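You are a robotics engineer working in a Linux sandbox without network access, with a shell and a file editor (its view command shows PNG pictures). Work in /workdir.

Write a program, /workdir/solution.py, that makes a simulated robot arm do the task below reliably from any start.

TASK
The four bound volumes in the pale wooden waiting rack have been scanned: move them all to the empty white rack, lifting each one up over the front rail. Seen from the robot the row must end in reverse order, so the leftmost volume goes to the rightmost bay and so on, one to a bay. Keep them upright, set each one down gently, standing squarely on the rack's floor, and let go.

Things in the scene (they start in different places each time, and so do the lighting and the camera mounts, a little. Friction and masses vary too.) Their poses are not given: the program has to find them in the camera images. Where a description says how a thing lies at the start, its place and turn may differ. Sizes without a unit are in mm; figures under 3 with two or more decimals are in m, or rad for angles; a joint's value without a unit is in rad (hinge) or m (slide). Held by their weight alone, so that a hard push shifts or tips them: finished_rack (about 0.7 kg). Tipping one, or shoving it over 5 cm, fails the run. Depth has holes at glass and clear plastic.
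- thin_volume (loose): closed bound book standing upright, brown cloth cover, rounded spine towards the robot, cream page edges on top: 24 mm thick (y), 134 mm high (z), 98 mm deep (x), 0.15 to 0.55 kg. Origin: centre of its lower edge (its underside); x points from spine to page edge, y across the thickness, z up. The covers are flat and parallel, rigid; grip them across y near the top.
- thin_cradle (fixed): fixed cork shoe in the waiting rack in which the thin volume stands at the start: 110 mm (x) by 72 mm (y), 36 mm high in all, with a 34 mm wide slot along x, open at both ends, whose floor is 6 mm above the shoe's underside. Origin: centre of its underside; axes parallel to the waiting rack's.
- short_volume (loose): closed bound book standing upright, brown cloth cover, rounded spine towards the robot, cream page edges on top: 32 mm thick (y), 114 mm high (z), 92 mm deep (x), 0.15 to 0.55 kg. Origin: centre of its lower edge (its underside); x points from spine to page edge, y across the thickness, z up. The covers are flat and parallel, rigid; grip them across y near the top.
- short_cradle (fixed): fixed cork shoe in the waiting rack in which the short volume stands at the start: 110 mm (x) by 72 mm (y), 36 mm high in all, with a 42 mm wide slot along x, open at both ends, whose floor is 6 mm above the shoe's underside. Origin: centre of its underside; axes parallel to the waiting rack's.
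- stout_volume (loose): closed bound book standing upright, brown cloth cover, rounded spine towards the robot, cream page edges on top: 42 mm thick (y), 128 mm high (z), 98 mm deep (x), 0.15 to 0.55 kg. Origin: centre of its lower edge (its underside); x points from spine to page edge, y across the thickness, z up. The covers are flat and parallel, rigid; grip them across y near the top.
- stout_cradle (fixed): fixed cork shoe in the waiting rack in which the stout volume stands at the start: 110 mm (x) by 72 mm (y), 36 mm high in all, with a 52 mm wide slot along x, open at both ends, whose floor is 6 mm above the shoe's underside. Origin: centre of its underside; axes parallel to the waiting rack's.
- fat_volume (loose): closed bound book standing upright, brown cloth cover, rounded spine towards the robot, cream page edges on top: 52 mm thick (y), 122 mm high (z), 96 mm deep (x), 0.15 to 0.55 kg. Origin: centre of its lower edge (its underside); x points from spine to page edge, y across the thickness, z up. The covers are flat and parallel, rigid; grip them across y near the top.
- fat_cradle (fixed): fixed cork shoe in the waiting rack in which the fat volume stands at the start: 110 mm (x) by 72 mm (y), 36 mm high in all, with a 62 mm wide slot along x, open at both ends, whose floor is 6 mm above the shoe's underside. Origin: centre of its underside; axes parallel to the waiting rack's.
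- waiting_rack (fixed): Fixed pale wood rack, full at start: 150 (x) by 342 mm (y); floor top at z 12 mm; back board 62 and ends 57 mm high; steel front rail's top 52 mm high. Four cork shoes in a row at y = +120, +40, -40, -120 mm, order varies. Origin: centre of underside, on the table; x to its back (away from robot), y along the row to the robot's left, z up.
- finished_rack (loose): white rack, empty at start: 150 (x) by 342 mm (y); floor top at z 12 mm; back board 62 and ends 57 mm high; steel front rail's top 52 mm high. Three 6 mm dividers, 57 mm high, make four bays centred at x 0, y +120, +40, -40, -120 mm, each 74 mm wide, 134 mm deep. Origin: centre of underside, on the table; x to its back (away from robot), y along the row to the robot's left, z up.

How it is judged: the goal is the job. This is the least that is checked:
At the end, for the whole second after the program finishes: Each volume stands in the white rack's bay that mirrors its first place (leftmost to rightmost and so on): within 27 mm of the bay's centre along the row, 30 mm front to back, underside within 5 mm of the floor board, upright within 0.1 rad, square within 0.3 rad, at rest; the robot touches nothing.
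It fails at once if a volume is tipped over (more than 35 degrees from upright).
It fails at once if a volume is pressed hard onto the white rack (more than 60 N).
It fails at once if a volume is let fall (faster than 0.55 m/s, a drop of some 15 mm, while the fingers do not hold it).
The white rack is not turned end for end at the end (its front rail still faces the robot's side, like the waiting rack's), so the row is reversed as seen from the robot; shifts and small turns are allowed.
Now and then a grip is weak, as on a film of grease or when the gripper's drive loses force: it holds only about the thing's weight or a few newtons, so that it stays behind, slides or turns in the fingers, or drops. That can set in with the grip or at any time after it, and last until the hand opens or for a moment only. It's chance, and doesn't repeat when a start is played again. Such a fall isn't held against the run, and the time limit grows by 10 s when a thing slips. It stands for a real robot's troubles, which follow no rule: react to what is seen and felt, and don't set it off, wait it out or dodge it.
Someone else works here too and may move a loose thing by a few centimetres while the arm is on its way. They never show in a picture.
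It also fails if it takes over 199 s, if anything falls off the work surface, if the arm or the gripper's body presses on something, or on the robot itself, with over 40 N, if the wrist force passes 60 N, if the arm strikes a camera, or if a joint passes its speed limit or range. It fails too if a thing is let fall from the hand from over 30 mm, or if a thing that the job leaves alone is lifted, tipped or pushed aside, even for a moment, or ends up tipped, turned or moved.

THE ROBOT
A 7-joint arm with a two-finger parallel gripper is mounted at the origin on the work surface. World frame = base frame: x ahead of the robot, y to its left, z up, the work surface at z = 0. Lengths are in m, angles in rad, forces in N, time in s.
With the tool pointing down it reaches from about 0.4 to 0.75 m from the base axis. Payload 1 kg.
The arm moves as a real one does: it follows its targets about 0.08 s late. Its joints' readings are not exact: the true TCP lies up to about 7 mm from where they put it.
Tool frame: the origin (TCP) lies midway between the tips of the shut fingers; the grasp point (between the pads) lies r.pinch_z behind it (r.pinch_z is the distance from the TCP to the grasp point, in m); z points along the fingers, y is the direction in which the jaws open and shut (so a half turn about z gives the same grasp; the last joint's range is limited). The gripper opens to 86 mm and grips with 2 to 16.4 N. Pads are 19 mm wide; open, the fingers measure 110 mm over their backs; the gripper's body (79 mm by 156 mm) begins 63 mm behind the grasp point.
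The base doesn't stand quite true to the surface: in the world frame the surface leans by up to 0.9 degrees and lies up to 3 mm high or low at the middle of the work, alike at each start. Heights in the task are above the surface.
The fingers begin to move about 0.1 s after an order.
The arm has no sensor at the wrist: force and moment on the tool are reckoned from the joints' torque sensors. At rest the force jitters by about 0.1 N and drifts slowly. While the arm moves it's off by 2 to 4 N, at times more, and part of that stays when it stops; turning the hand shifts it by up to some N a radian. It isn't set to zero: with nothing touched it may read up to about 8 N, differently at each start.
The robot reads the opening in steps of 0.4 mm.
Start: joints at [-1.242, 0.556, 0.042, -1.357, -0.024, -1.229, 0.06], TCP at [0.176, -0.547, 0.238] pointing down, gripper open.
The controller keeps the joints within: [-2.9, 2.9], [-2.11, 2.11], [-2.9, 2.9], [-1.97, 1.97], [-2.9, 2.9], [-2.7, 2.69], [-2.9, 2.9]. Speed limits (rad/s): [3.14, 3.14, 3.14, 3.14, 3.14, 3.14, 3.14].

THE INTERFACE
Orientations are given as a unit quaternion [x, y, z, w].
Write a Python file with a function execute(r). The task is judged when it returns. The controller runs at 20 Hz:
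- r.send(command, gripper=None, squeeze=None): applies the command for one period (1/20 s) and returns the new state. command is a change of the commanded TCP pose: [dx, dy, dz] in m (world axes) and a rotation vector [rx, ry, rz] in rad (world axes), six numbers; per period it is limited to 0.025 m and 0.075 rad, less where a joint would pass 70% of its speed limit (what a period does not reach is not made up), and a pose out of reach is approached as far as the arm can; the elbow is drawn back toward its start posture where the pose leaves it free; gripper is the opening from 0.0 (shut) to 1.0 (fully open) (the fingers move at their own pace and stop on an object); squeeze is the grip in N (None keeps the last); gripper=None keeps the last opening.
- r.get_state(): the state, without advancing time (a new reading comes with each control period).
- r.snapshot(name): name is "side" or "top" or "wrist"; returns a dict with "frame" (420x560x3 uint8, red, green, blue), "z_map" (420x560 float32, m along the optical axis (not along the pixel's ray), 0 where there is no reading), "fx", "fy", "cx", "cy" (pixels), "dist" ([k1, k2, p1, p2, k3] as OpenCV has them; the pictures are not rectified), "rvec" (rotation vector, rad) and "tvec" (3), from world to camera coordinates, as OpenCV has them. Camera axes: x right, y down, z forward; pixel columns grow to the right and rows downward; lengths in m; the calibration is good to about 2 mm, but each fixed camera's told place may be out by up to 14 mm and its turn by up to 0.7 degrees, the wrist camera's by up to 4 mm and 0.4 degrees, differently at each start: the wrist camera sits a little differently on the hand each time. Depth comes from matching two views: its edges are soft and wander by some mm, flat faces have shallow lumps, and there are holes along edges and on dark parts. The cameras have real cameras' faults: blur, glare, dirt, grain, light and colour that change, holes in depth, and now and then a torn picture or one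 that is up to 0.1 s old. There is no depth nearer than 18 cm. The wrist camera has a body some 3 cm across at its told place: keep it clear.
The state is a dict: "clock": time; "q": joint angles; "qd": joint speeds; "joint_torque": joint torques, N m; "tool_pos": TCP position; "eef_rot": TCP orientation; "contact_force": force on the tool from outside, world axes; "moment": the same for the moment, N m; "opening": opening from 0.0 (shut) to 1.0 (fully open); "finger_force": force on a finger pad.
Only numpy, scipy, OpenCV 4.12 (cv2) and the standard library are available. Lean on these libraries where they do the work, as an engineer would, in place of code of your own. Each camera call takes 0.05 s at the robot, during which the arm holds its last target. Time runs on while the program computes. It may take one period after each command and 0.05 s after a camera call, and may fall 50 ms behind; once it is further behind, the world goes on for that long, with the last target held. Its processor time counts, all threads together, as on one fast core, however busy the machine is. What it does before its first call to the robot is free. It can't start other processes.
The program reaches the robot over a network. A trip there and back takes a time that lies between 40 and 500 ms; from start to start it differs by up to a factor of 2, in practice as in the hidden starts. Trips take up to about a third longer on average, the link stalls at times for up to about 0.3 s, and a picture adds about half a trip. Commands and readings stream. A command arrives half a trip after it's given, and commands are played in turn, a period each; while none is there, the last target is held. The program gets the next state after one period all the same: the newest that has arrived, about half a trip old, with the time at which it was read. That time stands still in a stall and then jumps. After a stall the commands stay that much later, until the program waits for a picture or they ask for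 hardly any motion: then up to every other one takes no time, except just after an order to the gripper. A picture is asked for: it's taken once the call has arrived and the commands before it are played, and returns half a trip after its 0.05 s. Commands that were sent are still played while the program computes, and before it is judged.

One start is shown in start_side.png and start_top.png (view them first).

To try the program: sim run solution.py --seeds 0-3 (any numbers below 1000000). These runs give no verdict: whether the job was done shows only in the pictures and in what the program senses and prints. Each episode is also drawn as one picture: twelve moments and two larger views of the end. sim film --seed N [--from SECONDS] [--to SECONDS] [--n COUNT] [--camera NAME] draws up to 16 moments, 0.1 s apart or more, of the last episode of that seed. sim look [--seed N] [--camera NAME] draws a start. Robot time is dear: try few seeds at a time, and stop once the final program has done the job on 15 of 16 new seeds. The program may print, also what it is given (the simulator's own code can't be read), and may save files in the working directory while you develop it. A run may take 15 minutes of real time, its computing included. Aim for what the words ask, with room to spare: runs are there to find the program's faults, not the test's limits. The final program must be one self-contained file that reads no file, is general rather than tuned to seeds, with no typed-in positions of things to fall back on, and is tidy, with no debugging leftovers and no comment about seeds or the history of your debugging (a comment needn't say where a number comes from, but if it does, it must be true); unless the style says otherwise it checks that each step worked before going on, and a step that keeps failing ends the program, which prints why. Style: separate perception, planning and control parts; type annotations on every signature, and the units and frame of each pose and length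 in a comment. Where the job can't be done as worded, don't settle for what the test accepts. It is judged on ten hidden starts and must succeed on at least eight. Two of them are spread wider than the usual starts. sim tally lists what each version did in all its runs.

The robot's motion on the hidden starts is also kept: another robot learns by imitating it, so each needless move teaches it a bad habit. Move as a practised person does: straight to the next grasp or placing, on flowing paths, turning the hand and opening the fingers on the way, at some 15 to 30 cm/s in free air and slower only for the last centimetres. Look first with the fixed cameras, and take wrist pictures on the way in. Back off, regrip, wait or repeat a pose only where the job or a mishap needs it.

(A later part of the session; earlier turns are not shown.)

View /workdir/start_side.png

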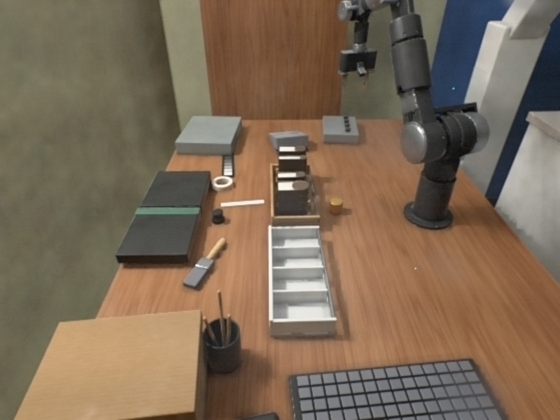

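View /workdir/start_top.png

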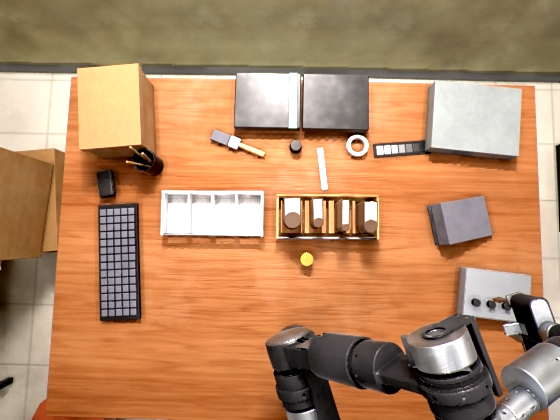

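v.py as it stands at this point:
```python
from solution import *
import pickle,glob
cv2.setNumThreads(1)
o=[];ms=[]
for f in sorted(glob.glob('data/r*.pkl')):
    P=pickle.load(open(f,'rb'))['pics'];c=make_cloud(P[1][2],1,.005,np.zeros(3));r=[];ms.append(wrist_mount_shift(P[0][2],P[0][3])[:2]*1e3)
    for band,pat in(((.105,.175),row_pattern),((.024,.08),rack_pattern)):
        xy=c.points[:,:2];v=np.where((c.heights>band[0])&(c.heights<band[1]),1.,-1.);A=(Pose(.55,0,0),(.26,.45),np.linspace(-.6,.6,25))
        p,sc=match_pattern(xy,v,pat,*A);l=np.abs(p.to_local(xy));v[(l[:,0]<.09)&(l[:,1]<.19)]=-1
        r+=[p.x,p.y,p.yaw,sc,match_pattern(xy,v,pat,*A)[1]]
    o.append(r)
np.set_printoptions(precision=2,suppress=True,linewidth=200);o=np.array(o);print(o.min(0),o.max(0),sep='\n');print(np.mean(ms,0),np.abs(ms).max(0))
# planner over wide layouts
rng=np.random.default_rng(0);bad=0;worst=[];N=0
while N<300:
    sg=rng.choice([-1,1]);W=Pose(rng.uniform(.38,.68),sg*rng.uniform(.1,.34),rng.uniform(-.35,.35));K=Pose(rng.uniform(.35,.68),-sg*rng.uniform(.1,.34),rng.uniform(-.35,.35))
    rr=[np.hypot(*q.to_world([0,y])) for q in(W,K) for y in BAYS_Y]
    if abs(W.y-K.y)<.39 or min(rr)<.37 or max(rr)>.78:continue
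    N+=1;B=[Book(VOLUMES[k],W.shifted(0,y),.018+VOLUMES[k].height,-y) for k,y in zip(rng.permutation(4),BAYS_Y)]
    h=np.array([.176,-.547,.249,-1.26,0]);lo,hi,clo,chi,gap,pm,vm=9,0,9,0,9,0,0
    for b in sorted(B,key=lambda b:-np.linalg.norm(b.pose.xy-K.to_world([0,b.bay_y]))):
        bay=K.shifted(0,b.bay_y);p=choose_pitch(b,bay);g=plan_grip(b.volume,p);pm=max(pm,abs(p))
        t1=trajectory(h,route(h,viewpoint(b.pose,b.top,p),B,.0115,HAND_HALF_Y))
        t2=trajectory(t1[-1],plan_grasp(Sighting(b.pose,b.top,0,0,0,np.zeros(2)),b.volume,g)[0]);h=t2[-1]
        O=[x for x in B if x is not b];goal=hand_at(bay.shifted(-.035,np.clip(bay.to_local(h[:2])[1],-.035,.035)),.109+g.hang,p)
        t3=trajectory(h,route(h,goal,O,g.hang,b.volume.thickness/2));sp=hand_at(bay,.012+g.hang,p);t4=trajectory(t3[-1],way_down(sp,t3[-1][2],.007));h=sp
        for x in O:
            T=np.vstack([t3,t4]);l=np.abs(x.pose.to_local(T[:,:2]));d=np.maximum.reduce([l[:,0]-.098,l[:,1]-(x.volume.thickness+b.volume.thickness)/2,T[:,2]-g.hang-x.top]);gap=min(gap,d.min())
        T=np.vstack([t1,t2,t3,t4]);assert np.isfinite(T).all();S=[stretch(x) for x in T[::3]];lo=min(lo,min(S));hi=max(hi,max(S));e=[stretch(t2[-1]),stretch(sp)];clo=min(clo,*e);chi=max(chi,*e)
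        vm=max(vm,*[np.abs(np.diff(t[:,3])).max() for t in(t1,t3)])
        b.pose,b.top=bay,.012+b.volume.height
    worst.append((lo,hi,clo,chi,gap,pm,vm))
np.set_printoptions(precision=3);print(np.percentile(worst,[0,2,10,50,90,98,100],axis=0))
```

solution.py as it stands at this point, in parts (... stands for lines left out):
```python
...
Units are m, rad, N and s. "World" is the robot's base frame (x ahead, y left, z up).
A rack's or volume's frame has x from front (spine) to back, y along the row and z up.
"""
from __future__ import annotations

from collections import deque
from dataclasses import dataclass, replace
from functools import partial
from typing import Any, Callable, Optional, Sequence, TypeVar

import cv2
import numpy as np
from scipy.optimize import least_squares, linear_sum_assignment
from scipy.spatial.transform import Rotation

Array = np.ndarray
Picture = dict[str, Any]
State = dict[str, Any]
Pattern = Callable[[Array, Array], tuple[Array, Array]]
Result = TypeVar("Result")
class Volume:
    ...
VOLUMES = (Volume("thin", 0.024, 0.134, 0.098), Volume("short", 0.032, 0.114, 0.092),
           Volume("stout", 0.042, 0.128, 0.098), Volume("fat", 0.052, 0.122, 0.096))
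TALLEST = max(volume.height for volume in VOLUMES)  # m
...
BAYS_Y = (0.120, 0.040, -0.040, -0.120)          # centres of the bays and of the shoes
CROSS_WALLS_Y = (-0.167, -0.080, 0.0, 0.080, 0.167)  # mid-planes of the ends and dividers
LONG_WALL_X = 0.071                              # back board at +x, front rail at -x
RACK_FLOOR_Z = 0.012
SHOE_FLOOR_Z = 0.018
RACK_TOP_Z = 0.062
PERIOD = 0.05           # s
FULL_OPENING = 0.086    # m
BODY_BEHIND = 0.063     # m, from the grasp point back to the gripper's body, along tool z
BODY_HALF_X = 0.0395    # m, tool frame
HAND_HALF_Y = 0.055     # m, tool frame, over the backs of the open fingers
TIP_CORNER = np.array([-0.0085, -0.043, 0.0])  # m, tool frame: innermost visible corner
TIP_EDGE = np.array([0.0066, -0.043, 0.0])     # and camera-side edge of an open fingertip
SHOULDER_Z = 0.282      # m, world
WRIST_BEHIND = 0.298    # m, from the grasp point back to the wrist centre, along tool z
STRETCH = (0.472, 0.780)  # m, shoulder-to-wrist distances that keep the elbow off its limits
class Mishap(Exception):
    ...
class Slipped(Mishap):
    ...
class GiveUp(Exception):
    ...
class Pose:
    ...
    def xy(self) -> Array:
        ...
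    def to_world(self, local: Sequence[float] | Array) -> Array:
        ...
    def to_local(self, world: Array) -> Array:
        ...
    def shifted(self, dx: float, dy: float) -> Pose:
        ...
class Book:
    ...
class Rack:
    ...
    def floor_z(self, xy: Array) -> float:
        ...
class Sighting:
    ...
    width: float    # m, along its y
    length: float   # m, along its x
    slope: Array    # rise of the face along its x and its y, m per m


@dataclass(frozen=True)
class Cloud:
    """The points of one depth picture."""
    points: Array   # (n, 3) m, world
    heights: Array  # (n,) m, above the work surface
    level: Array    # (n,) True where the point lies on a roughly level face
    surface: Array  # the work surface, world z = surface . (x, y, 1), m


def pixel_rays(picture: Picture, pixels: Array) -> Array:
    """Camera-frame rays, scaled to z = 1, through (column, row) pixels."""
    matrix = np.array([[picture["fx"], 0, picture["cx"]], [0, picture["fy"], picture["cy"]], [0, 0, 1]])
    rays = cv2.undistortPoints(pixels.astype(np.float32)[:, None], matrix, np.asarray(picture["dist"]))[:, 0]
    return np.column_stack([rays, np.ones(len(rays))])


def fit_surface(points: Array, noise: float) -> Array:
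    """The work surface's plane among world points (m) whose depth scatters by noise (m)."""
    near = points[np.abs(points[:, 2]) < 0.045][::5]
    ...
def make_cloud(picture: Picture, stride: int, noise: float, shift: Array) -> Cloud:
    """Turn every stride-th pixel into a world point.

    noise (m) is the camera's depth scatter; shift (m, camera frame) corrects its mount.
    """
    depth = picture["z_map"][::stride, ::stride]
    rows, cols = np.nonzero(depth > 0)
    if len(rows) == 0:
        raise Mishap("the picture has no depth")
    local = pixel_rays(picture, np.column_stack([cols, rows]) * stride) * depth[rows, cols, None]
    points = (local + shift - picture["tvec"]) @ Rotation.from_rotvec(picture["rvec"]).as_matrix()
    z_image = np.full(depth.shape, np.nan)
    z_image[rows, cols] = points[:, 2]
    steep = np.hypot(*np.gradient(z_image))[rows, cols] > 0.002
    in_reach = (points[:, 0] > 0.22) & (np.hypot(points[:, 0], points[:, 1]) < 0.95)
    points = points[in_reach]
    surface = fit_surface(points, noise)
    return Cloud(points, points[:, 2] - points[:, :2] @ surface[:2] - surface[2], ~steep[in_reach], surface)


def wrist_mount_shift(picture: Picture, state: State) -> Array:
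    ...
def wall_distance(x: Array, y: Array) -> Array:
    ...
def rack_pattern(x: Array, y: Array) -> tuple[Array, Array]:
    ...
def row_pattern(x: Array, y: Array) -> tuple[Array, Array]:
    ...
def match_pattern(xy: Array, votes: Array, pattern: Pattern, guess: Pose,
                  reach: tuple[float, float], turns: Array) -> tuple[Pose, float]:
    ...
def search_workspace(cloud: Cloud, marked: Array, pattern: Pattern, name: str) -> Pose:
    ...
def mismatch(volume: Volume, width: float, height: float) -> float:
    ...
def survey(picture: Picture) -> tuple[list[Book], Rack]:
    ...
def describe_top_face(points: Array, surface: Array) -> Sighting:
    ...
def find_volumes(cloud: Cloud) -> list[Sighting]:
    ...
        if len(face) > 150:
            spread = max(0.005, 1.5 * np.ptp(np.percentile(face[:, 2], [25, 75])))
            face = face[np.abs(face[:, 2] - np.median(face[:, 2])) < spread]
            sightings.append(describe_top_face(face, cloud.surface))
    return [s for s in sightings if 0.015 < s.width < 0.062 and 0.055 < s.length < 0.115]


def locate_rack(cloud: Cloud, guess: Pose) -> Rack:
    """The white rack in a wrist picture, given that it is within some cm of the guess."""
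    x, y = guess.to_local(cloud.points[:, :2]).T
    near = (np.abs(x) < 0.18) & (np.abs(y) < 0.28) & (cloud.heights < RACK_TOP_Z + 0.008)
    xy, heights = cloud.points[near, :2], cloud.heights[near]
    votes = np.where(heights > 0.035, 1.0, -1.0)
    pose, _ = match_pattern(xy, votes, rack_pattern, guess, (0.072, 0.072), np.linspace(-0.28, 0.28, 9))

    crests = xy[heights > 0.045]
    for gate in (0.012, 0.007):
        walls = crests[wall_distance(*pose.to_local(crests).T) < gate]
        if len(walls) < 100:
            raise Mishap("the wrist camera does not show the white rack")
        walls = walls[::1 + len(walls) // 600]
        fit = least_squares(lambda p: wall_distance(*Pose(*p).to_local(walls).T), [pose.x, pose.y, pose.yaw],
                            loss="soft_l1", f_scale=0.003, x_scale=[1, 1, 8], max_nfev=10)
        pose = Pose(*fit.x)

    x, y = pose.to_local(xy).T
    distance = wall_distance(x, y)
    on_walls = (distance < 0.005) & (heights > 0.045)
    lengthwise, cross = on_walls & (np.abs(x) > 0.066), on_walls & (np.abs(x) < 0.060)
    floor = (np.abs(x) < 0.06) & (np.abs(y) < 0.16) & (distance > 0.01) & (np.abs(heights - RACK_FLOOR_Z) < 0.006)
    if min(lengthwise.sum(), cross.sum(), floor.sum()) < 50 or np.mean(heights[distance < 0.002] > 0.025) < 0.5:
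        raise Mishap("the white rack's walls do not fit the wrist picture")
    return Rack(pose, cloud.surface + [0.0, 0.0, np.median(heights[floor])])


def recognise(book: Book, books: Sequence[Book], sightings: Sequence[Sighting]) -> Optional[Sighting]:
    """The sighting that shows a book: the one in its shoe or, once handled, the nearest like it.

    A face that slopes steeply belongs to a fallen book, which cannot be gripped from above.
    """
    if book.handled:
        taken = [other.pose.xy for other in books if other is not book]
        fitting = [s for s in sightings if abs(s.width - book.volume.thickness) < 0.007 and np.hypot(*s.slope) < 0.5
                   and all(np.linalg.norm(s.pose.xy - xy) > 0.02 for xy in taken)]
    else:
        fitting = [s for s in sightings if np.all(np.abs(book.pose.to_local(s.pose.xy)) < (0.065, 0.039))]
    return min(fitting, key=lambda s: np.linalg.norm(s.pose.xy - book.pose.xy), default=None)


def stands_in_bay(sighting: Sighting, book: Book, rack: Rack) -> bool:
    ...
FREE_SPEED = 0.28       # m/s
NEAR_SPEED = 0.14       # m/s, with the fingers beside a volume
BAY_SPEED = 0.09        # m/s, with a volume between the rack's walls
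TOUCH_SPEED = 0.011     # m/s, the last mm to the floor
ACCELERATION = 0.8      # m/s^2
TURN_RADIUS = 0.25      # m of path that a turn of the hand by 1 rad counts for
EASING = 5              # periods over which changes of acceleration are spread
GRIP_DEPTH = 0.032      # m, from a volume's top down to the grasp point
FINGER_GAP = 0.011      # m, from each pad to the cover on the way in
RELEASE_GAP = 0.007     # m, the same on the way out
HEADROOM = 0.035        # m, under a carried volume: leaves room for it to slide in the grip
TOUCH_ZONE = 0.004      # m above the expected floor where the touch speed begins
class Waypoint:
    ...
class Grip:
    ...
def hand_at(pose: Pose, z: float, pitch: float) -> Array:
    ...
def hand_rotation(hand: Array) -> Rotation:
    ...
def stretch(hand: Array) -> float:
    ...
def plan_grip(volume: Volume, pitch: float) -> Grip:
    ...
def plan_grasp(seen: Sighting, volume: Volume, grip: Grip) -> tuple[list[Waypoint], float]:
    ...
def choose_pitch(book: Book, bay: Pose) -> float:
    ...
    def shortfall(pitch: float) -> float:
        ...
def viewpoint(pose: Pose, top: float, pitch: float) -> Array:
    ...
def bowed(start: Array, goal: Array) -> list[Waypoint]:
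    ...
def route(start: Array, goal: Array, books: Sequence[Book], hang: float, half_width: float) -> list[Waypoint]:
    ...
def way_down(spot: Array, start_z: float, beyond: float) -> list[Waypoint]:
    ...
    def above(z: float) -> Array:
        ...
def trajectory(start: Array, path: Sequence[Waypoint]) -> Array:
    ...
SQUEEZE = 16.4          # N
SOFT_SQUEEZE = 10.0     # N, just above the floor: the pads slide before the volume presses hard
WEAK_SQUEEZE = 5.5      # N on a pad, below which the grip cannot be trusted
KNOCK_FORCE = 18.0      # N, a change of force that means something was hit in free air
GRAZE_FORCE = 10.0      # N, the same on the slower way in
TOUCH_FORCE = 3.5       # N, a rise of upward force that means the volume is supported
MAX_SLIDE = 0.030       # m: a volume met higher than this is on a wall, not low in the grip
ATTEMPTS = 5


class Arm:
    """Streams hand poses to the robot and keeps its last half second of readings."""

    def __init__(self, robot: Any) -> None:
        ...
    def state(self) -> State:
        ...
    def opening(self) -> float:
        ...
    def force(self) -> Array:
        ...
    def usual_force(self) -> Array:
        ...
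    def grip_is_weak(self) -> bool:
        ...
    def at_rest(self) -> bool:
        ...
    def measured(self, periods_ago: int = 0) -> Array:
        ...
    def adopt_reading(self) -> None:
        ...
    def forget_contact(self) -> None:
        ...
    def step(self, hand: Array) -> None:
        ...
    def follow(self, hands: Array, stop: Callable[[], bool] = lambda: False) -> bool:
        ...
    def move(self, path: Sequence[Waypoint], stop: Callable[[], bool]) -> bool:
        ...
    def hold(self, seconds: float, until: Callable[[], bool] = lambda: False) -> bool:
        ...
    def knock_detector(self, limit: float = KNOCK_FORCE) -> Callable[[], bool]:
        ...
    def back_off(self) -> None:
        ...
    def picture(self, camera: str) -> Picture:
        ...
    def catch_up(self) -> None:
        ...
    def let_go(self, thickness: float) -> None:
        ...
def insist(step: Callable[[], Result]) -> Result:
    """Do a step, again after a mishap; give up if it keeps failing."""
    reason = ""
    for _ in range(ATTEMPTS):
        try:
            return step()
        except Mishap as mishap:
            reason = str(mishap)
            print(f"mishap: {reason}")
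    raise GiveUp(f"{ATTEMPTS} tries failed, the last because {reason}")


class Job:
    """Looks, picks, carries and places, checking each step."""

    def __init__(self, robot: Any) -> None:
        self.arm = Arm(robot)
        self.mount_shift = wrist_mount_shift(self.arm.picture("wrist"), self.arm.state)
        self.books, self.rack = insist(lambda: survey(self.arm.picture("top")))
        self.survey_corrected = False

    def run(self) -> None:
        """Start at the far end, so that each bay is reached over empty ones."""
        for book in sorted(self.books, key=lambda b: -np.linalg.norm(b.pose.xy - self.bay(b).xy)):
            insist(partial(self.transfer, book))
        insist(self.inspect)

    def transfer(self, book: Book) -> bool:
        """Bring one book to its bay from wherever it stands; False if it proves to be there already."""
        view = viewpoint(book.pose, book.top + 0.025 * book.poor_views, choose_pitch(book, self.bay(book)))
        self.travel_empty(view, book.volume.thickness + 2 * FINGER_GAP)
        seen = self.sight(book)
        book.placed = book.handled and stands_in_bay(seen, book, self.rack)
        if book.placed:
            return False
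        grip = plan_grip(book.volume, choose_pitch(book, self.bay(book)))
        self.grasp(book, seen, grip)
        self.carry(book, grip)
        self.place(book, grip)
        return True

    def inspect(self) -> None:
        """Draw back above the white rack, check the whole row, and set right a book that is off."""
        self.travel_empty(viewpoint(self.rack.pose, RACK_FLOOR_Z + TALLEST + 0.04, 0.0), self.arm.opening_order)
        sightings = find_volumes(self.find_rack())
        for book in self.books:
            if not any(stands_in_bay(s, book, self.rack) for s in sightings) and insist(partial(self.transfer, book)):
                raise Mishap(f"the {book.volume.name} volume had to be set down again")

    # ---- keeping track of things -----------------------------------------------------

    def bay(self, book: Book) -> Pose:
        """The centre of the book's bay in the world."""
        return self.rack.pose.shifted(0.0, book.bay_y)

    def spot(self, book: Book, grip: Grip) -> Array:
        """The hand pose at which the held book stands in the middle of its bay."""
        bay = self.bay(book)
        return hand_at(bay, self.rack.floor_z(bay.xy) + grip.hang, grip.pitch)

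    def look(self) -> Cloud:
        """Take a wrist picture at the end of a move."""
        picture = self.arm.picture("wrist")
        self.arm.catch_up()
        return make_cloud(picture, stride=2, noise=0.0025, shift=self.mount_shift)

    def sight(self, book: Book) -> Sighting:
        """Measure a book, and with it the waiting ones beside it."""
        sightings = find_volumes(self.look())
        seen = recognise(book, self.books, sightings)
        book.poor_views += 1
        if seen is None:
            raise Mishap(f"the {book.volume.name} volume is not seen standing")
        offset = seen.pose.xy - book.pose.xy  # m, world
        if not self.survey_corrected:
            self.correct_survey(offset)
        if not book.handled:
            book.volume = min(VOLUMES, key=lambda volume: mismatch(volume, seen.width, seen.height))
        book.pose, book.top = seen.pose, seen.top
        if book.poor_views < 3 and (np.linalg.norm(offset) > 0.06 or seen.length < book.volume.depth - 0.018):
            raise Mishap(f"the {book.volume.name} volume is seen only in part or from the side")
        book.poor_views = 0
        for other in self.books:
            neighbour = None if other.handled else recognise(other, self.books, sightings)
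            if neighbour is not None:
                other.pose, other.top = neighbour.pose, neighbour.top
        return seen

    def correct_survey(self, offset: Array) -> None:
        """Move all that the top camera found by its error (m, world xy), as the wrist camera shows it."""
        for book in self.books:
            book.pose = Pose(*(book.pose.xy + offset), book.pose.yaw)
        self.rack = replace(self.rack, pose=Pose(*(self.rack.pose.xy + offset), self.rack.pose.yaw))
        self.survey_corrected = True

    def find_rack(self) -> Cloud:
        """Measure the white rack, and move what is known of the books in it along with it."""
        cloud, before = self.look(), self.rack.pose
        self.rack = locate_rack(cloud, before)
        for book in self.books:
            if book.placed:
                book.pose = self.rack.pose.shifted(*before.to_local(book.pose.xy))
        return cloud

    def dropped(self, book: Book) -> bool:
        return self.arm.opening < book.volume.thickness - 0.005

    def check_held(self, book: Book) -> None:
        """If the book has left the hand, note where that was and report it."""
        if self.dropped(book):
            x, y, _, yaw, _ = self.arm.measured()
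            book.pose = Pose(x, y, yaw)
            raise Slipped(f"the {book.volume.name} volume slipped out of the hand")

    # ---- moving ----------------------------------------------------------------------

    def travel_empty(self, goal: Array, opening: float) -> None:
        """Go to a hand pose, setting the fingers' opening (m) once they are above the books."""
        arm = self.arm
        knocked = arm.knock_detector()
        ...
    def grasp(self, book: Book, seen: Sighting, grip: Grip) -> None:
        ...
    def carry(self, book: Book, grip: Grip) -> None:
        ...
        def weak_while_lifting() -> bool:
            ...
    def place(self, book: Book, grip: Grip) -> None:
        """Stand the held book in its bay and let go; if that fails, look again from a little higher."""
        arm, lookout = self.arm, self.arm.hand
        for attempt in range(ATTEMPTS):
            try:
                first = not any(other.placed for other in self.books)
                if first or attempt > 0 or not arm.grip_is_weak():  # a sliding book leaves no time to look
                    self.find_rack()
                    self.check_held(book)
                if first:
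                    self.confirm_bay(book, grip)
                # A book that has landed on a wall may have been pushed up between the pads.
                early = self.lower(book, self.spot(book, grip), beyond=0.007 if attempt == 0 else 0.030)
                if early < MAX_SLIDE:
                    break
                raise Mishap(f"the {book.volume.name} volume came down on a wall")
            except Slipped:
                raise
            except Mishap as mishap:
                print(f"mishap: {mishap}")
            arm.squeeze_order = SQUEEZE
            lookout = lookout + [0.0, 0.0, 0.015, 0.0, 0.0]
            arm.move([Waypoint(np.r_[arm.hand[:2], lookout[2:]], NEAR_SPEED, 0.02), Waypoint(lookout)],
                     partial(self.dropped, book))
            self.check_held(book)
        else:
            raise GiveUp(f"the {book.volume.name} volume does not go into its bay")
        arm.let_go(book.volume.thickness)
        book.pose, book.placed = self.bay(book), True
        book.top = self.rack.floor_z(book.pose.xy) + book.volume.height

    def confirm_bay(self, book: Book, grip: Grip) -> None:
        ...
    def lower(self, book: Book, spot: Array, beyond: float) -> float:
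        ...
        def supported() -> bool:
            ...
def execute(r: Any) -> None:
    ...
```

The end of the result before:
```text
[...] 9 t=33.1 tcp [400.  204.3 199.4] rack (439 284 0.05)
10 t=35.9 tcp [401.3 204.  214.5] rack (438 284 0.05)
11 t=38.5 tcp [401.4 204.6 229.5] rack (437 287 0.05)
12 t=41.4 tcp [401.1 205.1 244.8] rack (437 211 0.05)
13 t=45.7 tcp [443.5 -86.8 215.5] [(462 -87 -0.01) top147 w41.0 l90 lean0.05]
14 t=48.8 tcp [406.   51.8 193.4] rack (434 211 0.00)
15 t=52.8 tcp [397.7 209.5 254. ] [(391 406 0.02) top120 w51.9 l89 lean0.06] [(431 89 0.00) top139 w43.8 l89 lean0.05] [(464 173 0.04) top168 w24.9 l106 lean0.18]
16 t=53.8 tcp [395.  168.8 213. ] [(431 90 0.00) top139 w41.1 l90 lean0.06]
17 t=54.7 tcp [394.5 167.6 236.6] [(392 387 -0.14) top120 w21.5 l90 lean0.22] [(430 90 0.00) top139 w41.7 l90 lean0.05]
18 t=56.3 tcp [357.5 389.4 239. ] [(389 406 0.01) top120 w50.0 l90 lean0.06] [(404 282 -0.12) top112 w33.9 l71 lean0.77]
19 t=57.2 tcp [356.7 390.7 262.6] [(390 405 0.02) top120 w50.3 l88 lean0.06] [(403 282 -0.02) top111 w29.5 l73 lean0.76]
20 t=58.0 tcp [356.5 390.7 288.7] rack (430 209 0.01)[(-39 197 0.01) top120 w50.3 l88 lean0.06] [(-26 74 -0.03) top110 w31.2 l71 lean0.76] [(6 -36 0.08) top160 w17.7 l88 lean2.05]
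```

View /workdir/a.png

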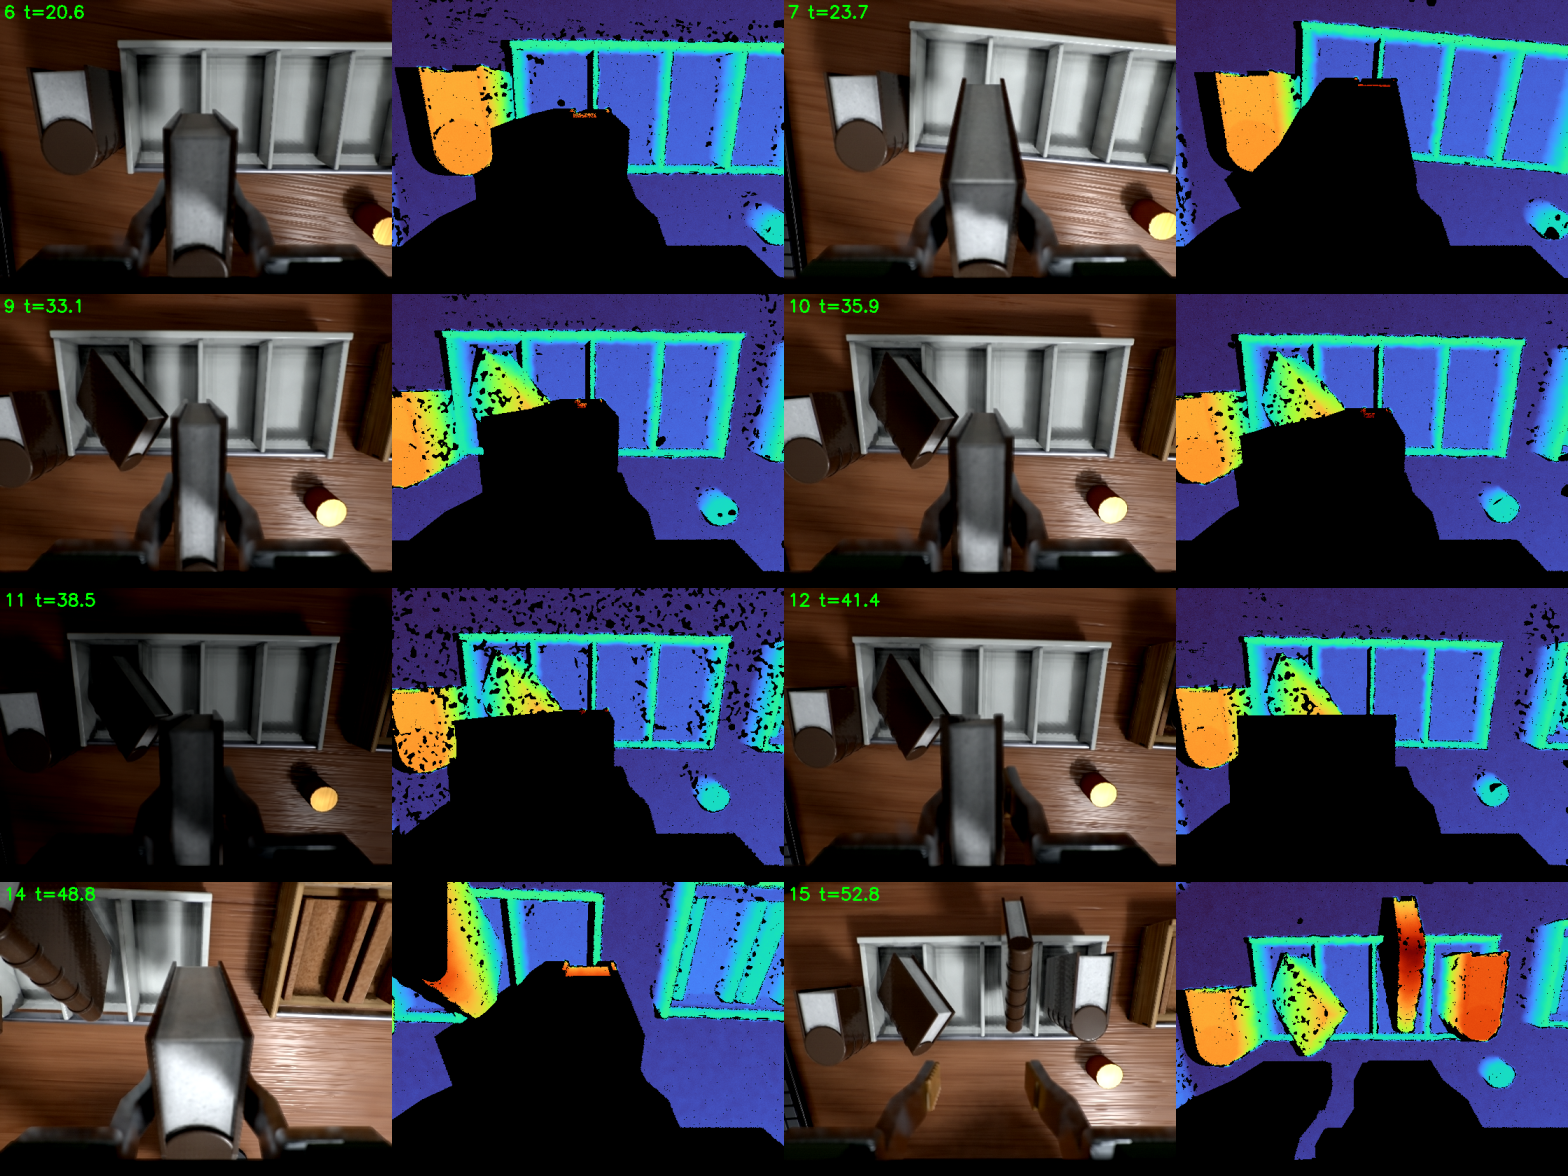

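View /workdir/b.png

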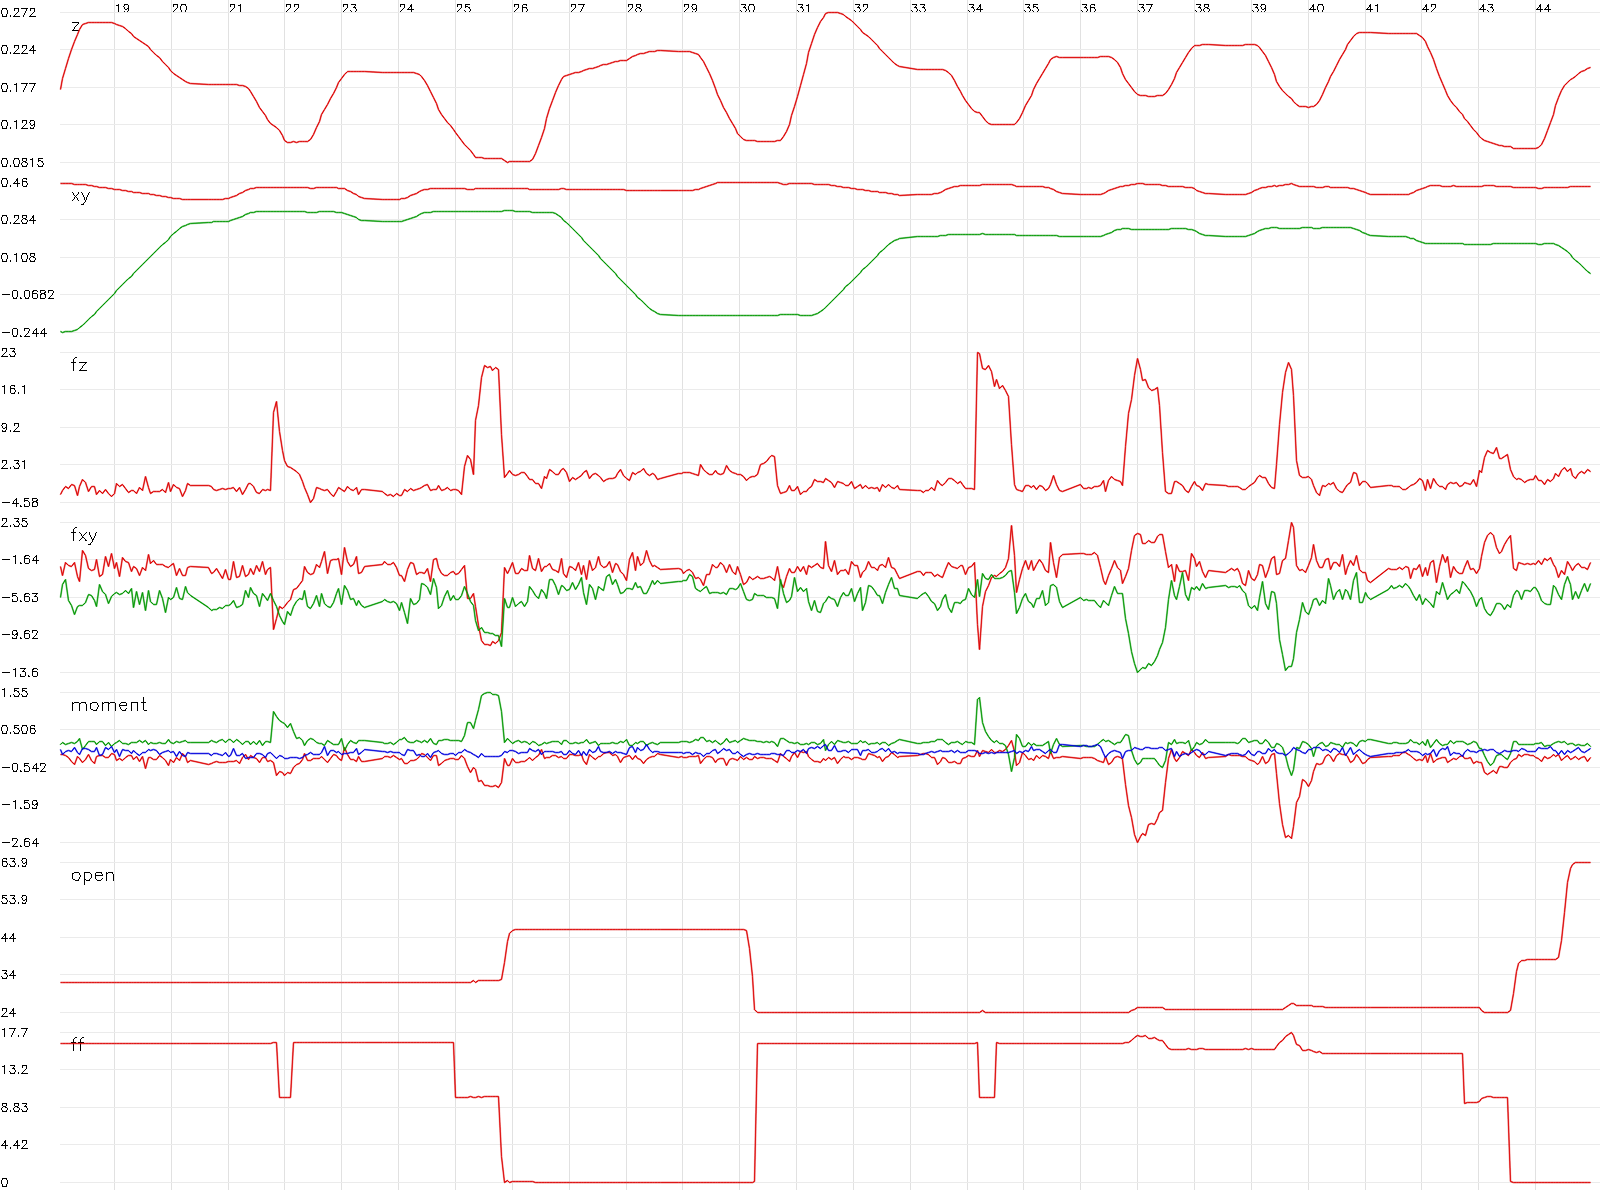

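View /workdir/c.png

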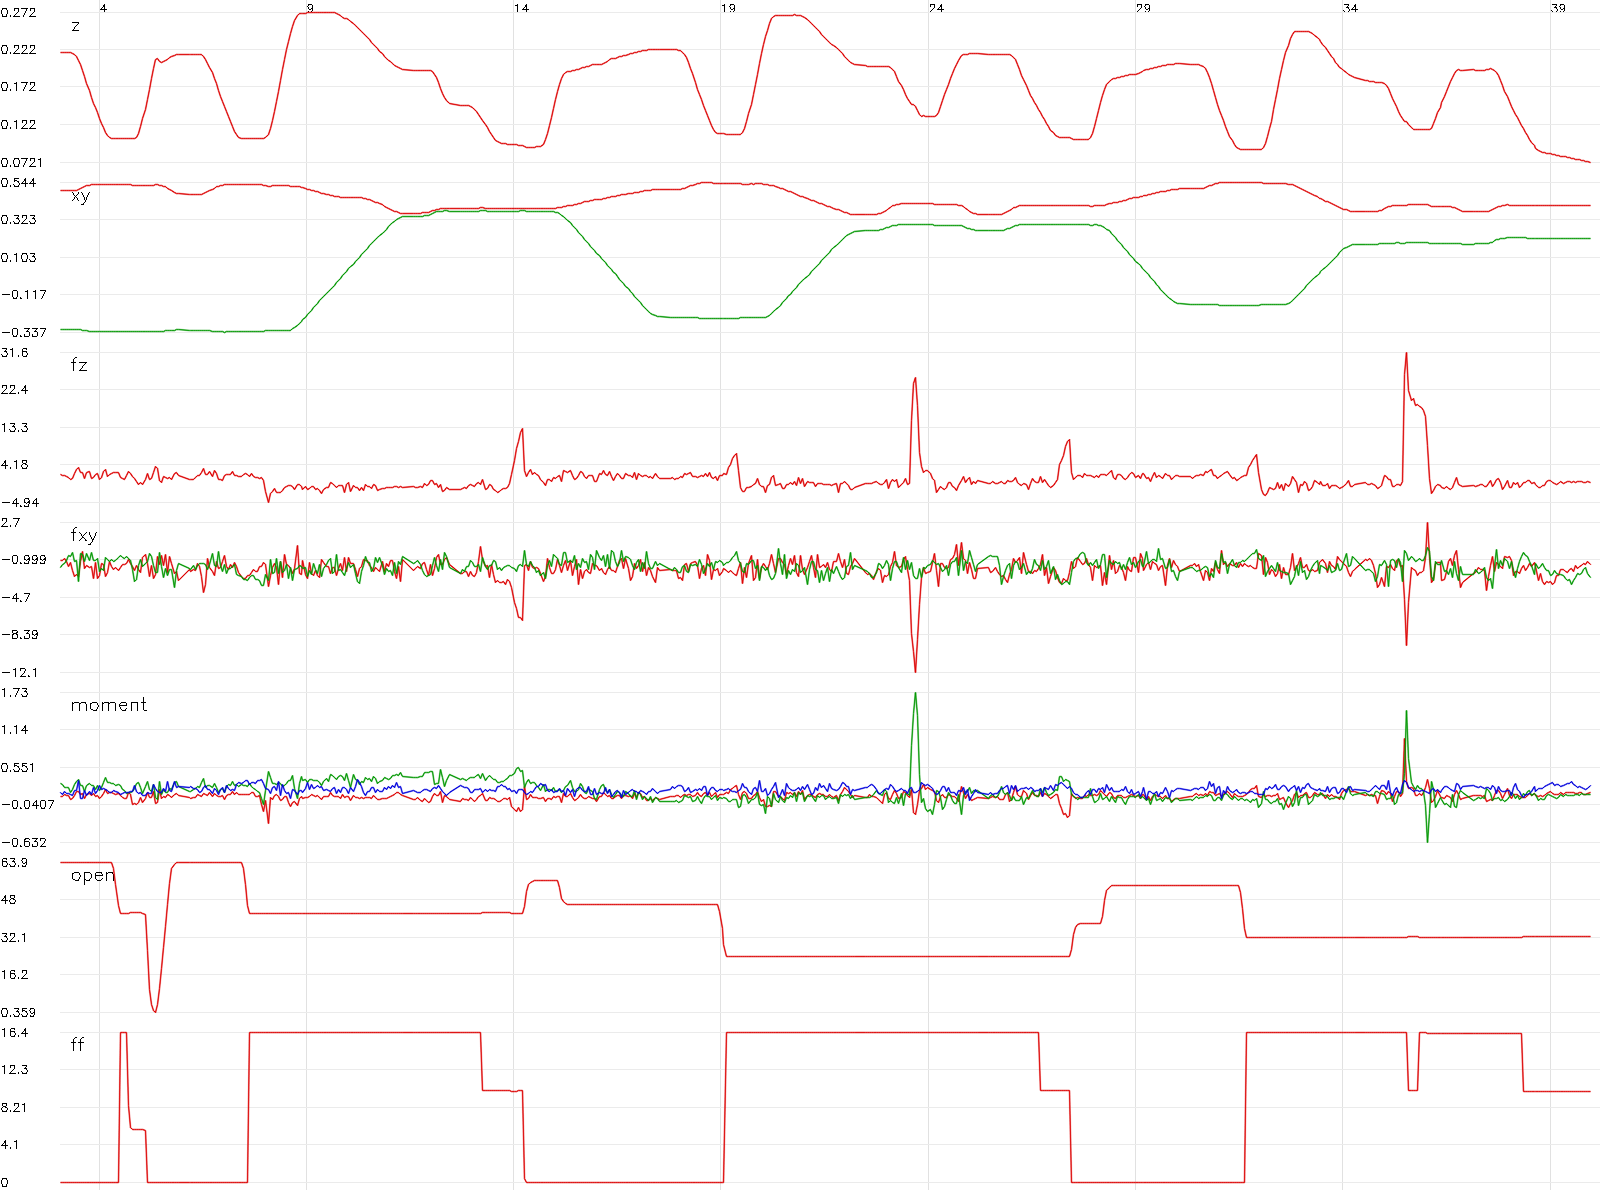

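```bash
cd /workdir; python3 - <<'E'
s=open('solution.py').read()
def rep(a,b):
    global s
    assert s.count(a)==1,a
    s=s.replace(a,b)
rep('''guess, (0.072, 0.072), np.linspace(-0.28, 0.28, 9))
''','''guess, (0.072, 0.048), np.linspace(-0.28, 0.28, 9))
    pose = resolve_bay_count(pose, guess, xy[heights < RACK_FLOOR_Z / 2])
''')
rep('''def locate_rack(''','''def resolve_bay_count(pose: Pose, guess: Pose, bare: Array) -> Pose:
    """Settle a rack pose that may be a whole bay out, since its dividers look alike.

    Of the poses that cover none of the bare surface seen (world xy, m), the one nearest
    to the guess is taken.
    """
    options = [pose.shifted(0.0, bays * (BAYS_Y[0] - BAYS_Y[1])) for bays in (-1, 0, 1)]
    for option in sorted(options, key=lambda p: np.linalg.norm(p.xy - guess.xy)):
        if np.all(np.abs(option.to_local(bare)) < (0.060, 0.150), axis=1).sum() < 40:
            return option
    raise Mishap("the white rack is not where it was")


def locate_rack(''')
rep('''def pixel_rays(picture: Picture, pixels: Array) -> Array:
    """Camera-frame rays, scaled to z = 1, through (column, row) pixels."""
    matrix = np.array([[picture["fx"], 0, picture["cx"]], [0, picture["fy"], picture["cy"]], [0, 0, 1]])
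    rays = cv2.undistortPoints(pixels.astype(np.float32)[:, None], matrix, np.asarray(picture["dist"]))[:, 0]
''','''def lens(picture: Picture) -> tuple[Array, Array]:
    """The camera matrix and the distortion, as OpenCV takes them."""
    matrix = np.array([[picture["fx"], 0, picture["cx"]], [0, picture["fy"], picture["cy"]], [0, 0, 1]])
    return matrix, np.asarray(picture["dist"])


def pixel_rays(picture: Picture, pixels: Array) -> Array:
    """Camera-frame rays, scaled to z = 1, through (column, row) pixels."""
    rays = cv2.undistortPoints(pixels.astype(np.float32)[:, None], *lens(picture))[:, 0]
''')
rep('''def recognise(''','''def turn_in_hand(picture: Picture, shift: Array, hand: Array, volume: Volume, hang: float) -> float:
    """How far (rad, about its y) a held volume is from upright, by its outline in a wrist picture.

    hand is the grasp point (m, world) and the yaw; hang (m) is the underside's distance below
    it as gripped; shift (m, camera frame) corrects the mount. Only the outline's right half,
    above the fingertips, is used: the left half merges with the stereo shadow.
    """
    row, col, size = 60, round(picture["cx"]), (190, 110)  # pixels: the window's corner and size
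    eye = Rotation.from_rotvec(picture["rvec"]).inv().apply(shift - picture["tvec"])
    behind = picture["z_map"][row:row + size[0], col:col + size[1]] > eye[2] - RACK_TOP_Z - 0.015
    cost = np.where(behind, 2.0, -1.0).astype(np.float32)  # of covering each pixel
    box = np.array(list(product((-volume.depth / 2, volume.depth / 2), (-volume.thickness / 2, volume.thickness / 2),
                                (-hang, volume.height - hang))))
    trials = np.array(list(product(np.linspace(-0.6, 0.6, 31), np.linspace(-0.016, 0.032, 7))))  # turn, slide
    turns = Rotation.from_euler("ZY", np.column_stack([np.full(len(trials), hand[3]), trials[:, 0]])).as_matrix()
    corners = (box - trials[:, 1, None, None] * [0.0, 0.0, 1.0]) @ turns.transpose(0, 2, 1) + hand[:3]
    pixels = cv2.projectPoints(corners.reshape(-1, 3), np.asarray(picture["rvec"]), picture["tvec"] - shift, *lens(picture))[0]
    outlines = np.rint(pixels.reshape(-1, 8, 2) - (col, row)).astype(np.int32)
    totals = [cost[cv2.fillConvexPoly(np.zeros(size, np.uint8), cv2.convexHull(outline), 1) > 0].sum()
              for outline in outlines]
    return float(trials[np.argmin(totals), 0])


def recognise(''')
rep("from functools import partial\n","from functools import partial\nfrom itertools import product\n")
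open('solution.py','w').write(s)
open('dbg.py','w').write(s.replace("return float(trials[np.argmin(totals), 0])","return trials[np.argmin(totals)]"))
E
cat > v.py <<'E'
from dbg import *
import pickle,glob,time
cv2.setNumThreads(1);rng=np.random.default_rng(1);nb=0;n=0;fails=0
for f in sorted(glob.glob('data/r*.pkl'))[2:]:
    P=pickle.load(open(f,'rb'))['pics'];sh=wrist_mount_shift(P[0][2],P[0][3]);o=[];rk=survey(P[1][2])[1].pose
    for k,(_,i,p,s) in enumerate(P[2:],2):
        if s['finger_force']<1:continue
        v=min(VOLUMES,key=lambda v:abs(v.thickness-s['opening']*.086));Rt=Rotation.from_quat(s['eef_rot']);g=s['tool_pos']-Rt.apply([0,0,.0115]);yaw,pitch,_=Rt.as_euler('ZYX');hang=plan_grip(v,pitch).hang
        t=time.process_time();a=turn_in_hand(p,sh,np.r_[g,yaw],v,hang);t=time.process_time()-t
        c=make_cloud(p,2,.0025,sh);x=''
        try:
            rk=locate_rack(c,rk).pose
            for _ in range(3):
                an=rng.uniform(0,6.28);q=rk.shifted(.038*np.cos(an),.038*np.sin(an));n+=1
                try:
                    e=np.linalg.norm(locate_rack(c,replace(q,yaw=q.yaw+rng.uniform(-.15,.15))).pose.xy-rk.xy)
                    if e>.004:x+='!%.0f'%(e*1e3)
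                except Mishap:x+='?'
        except Mishap as e:x=str(e)
        o.append('%d:%s %.2f %.0f%s'%(k,v.name[:2],a[0],a[1]*1e3,x))
    print(f[-10:-4],' | '.join(o),'y=%.0f'%(rk.y*1e3))
print(t,n)
E
OMP_NUM_THREADS=1 python3 v.py
```

```text
231029 3:st 0.04 8 | 5:sh 0.04 -8 | 7:fa 0.04 -8 | 9:th 0.00 -8 y=287
239827 3:st 0.00 0 | 5:th 0.00 0 | 7:fa 0.04 0 | 9:sh 0.04 8 y=-188
401780 3:st 0.08 8 | 5:th 0.04 -16 | 7:fa 0.04 -8 | 9:sh 0.04 -8 y=315
410199 3:th 0.00 -16 | 5:sh 0.04 -16!79 | 7:fa 0.04 -8 | 9:st 0.04 -8 y=-196
410655 3:th 0.16 -16 | 5:sh 0.04 -16 | 7:fa 0.00 0!78 | 9:st 0.04 0 y=282
446298 3:fa 0.00 0 | 5:st 0.04 -8 | 8:sh 0.00 0 | 10:th 0.04 8 y=-219
695915 3:sh 0.00 -8 | 4:sh 0.00 -16 | 6:fa 0.04 -8!82 | 8:st 0.04 0 | 10:th 0.00 -8 y=209
702764 3:fa 0.04 0 | 4:fa 0.04 0 | 6:th 0.00 0 | 8:st 0.04 0 | 10:sh 0.04 0 y=-208
714600 3:th 0.04 -8 | 4:th 0.00 -16 | 6:sh 0.04 -8 | 8:st -0.04 0 | 10:fa 0.04 -8 y=-176
718339 3:fa 0.00 0 | 4:fa 0.00 0 | 6:sh 0.04 0!78 | 8:th 0.04 -16 | 10:st 0.04 8 y=-165
810773 3:fa 0.04 -16 | 4:fa 0.04 -8 | 6:st 0.04 -16 | 8:sh 0.00 -16 | 10:th 0.00 -16 y=300
814165 3:fa 0.04 -8 | 4:fa 0.00 0 | 6:st 0.00 0 | 8:sh 0.00 8 | 10:th 0.04 0 y=182
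822985 3:fa 0.00 -8 | 4:fa 0.04 -8 | 6:sh 0.00 -16 | 8:st 0.04 -8 | 10:th 0.00 -8 y=284
830468 3:st 0.00 -8 | 4:st 0.00 -8 | 6:th 0.04 0 | 8:fa 0.00 0 | 10:sh 0.00 -8 y=-188
260810 4:st 0.00 -16 | 5:st 0.04 0 | 8:fa -0.04 -8!80 | 10:th 0.00 -16 | 12:sh 0.00 -16 y=274
267940 4:th 0.00 -16 | 5:th 0.00 -16 | 8:sh 0.04 0!81!82 | 11:fa 0.04 -8 | 13:st 0.00 -8 y=309
342359 4:th 0.00 -8 | 5:th 0.04 -8 | 8:sh 0.04 -8!79 | 11:st 0.04 -8 | 14:st 0.08 0 | 17:fa 0.04 -8 y=-209
673289 4:st 0.00 8!80!80 | 5:st 0.00 0!83 | 7:th 0.00 0 | 8:th -0.24 -8 | 10:sh 0.00 0 | 11:sh 0.08 -8 | 13:fa 0.04 0 y=254
708257 3:fa 0.04 0 | 4:fa 0.04 0 | 6:sh 0.04 0 | 7:sh -0.48 -16 | 9:th 0.20 -16 | 10:th 0.08 -8 | 11:th 0.52 32 | 12:th 0.60 32 | 14:st 0.00 -8 y=211
0.02060671600000319 288
```

```bash
cd /workdir; python3 - <<'E'
s=open('solution.py').read()
def rep(a,b):
    global s
    assert s.count(a)==1,a
    s=s.replace(a,b)
a=s.index("def resolve_bay_count");b=s.index("def locate_rack")
s=s[:a]+'''def resolve_bay_count(pose: Pose, guess: Pose, xy: Array, heights: Array) -> Pose:
    """Settle a rack pose that may be a whole bay out, since its dividers look alike.

    Points (world xy and heights, m) speak against a pose if they show bare surface inside
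    it, or more rack floor past its ends. If they do not decide, the nearest to the guess wins.
    """
    bare, floor = xy[heights < RACK_FLOOR_Z / 2], xy[np.abs(heights - RACK_FLOOR_Z) < 0.003]

    def doubt(option: Pose) -> float:
        inside = np.all(np.abs(option.to_local(bare)) < (0.064, 0.155), axis=1)
        x, y = np.abs(option.to_local(floor)).T
        past_end = (x < 0.064) & (y > 0.180) & (y < 0.235)
        return inside.sum() + 0.5 * past_end.sum() + 2000 * np.linalg.norm(option.xy - guess.xy)

    return min((pose.shifted(0.0, bays * (BAYS_Y[0] - BAYS_Y[1])) for bays in (-1, 0, 1)), key=doubt)


'''+s[b:]
rep("resolve_bay_count(pose, guess, xy[heights < RACK_FLOOR_Z / 2])","resolve_bay_count(pose, guess, xy, heights)")
rep("(np.abs(y) < 0.28)","(np.abs(y) < 0.30)")
rep('''    pixels = cv2.projectPoints(corners.reshape(-1, 3), np.asarray(picture["rvec"]), picture["tvec"] - shift, *lens(picture))[0]
''','''    pixels, _ = cv2.projectPoints(corners.reshape(-1, 3), np.asarray(picture["rvec"]), picture["tvec"] - shift,
                                  *lens(picture))
''')
# the cloud keeps its picture, and the grip is corrected from it
rep('''    """The points of one depth picture."""
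''','''    """The points of one depth picture."""
    picture: Picture
''')
rep("    return Cloud(points, points[:, 2] - points[:, :2] @ surface[:2] - surface[2], ~steep[in_reach], surface)",
    "    heights = points[:, 2] - points[:, :2] @ surface[:2] - surface[2]\n    return Cloud(picture, points, heights, ~steep[in_reach], surface)")
rep('''                    self.find_rack()
                    self.check_held(book)
''','''                    picture = self.find_rack().picture
                    self.check_held(book)
                    grip = self.check_grip(book, grip, picture)
''')
rep('''    # ---- moving ---''','''    def check_grip(self, book: Book, grip: Grip, picture: Picture) -> Grip:
        """The grip, with its pitch changed to bring the book upright if that has turned in the fingers."""
        hand = self.arm.measured()
        turn = turn_in_hand(picture, self.mount_shift, hand, book.volume, grip.hang)
        if abs(turn) < MAX_TURN:
            return replace(grip, pitch=self.arm.hand[4])
        print(f"mishap: the {book.volume.name} volume has turned by {turn:.2f} rad in the fingers")
        return replace(grip, pitch=float(np.clip(hand[4] - turn, -0.4, 0.4)))

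    # ---- moving ---''')
rep("            return replace(grip, pitch=self.arm.hand[4])\n","            return grip\n")
rep("ATTEMPTS = 5","MAX_TURN = 0.18         # rad: a smaller turn in the fingers still lets a volume into its bay\nATTEMPTS = 5")
rep("            lookout = lookout + [0.0, 0.0, 0.015, 0.0, 0.0]\n","            lookout = np.r_[lookout[:2], lookout[2] + 0.015, lookout[3], grip.pitch]\n")
rep("    hand is the grasp point (m, world) and the yaw;","    hand is the hand pose (world);")
open('solution.py','w').write(s)
open('dbg.py','w').write(s.replace("return float(trials[np.argmin(totals), 0])","return trials[np.argmin(totals)]"))
E
sed -i 's/range(3)/range(6)/; s/q=rk.shifted(.038\*np.cos(an),.038\*np.sin(an))/q=rk.shifted(*[(0,.036),(0,-.036),(0,.05),(0,-.05),(.045*np.cos(an),.045*np.sin(an)),(.05*np.sign(an-3),0)][_])/; s/x+=.!%.0f.%(e\*1e3)/x+="!%d:%.0f"%(_,e*1e3)/' v.py; OMP_NUM_THREADS=1 python3 v.py
```

```text
231029 3:st 0.04 8 | 5:sh 0.04 -8 | 7:fa 0.04 -8 | 9:th 0.00 -8 y=287
239827 3:st 0.00 0 | 5:th 0.00 0 | 7:fa 0.04 0 | 9:sh 0.04 8 y=-188
401780 3:st 0.08 8 | 5:th 0.04 -16 | 7:fa 0.04 -8 | 9:sh 0.04 -8 y=315
410199 3:th 0.00 -16 | 5:sh 0.04 -16 | 7:fa 0.04 -8 | 9:st 0.04 -8 y=-196
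410655 3:th 0.16 -16 | 5:sh 0.04 -16 | 7:fa 0.00 0 | 9:st 0.04 0 y=282
446298 3:fa 0.00 0 | 5:st 0.04 -8 | 8:sh 0.00 0 | 10:th 0.04 8 y=-219
695915 3:sh 0.00 -8 | 4:sh 0.00 -16!3:81 | 6:fa 0.04 -8 | 8:st 0.04 0 | 10:th 0.00 -8 y=209
702764 3:fa 0.04 0 | 4:fa 0.04 0 | 6:th 0.00 0 | 8:st 0.04 0 | 10:sh 0.04 0 y=-208
714600 3:th 0.04 -8 | 4:th 0.00 -16 | 6:sh 0.04 -8 | 8:st -0.04 0 | 10:fa 0.04 -8 y=-176
718339 3:fa 0.00 0 | 4:fa 0.00 0 | 6:sh 0.04 0 | 8:th 0.04 -16 | 10:st 0.04 8 y=-165
810773 3:fa 0.04 -16 | 4:fa 0.04 -8 | 6:st 0.04 -16 | 8:sh 0.00 -16 | 10:th 0.00 -16 y=300
814165 3:fa 0.04 -8 | 4:fa 0.00 0 | 6:st 0.00 0 | 8:sh 0.00 8!3:84 | 10:th 0.04 0 y=182
822985 3:fa 0.00 -8 | 4:fa 0.04 -8 | 6:sh 0.00 -16 | 8:st 0.04 -8 | 10:th 0.00 -8 y=284
830468 3:st 0.00 -8 | 4:st 0.00 -8 | 6:th 0.04 0 | 8:fa 0.00 0 | 10:sh 0.00 -8 y=-188
260810 4:st 0.00 -16 | 5:st 0.04 0 | 8:fa -0.04 -8 | 10:th 0.00 -16 | 12:sh 0.00 -16 y=274
267940 4:th 0.00 -16 | 5:th 0.00 -16 | 8:sh 0.04 0 | 11:fa 0.04 -8 | 13:st 0.00 -8 y=309
342359 4:th 0.00 -8 | 5:th 0.04 -8 | 8:sh 0.04 -8 | 11:st 0.04 -8 | 14:st 0.08 0 | 17:fa 0.04 -8 y=-209
673289 4:st 0.00 8 | 5:st 0.00 0!3:80 | 7:th 0.00 0 | 8:th -0.24 -8 | 10:sh 0.00 0 | 11:sh 0.08 -8 | 13:fa 0.04 0 y=254
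708257 3:fa 0.04 0 | 4:fa 0.04 0!0:80!2:81!3:80 | 6:sh 0.04 0 | 7:sh -0.48 -16 | 9:th 0.20 -16 | 10:th 0.08 -8 | 11:th 0.52 32 | 12:th 0.60 32 | 14:st 0.00 -8 y=211
0.01663860299998987 576
```

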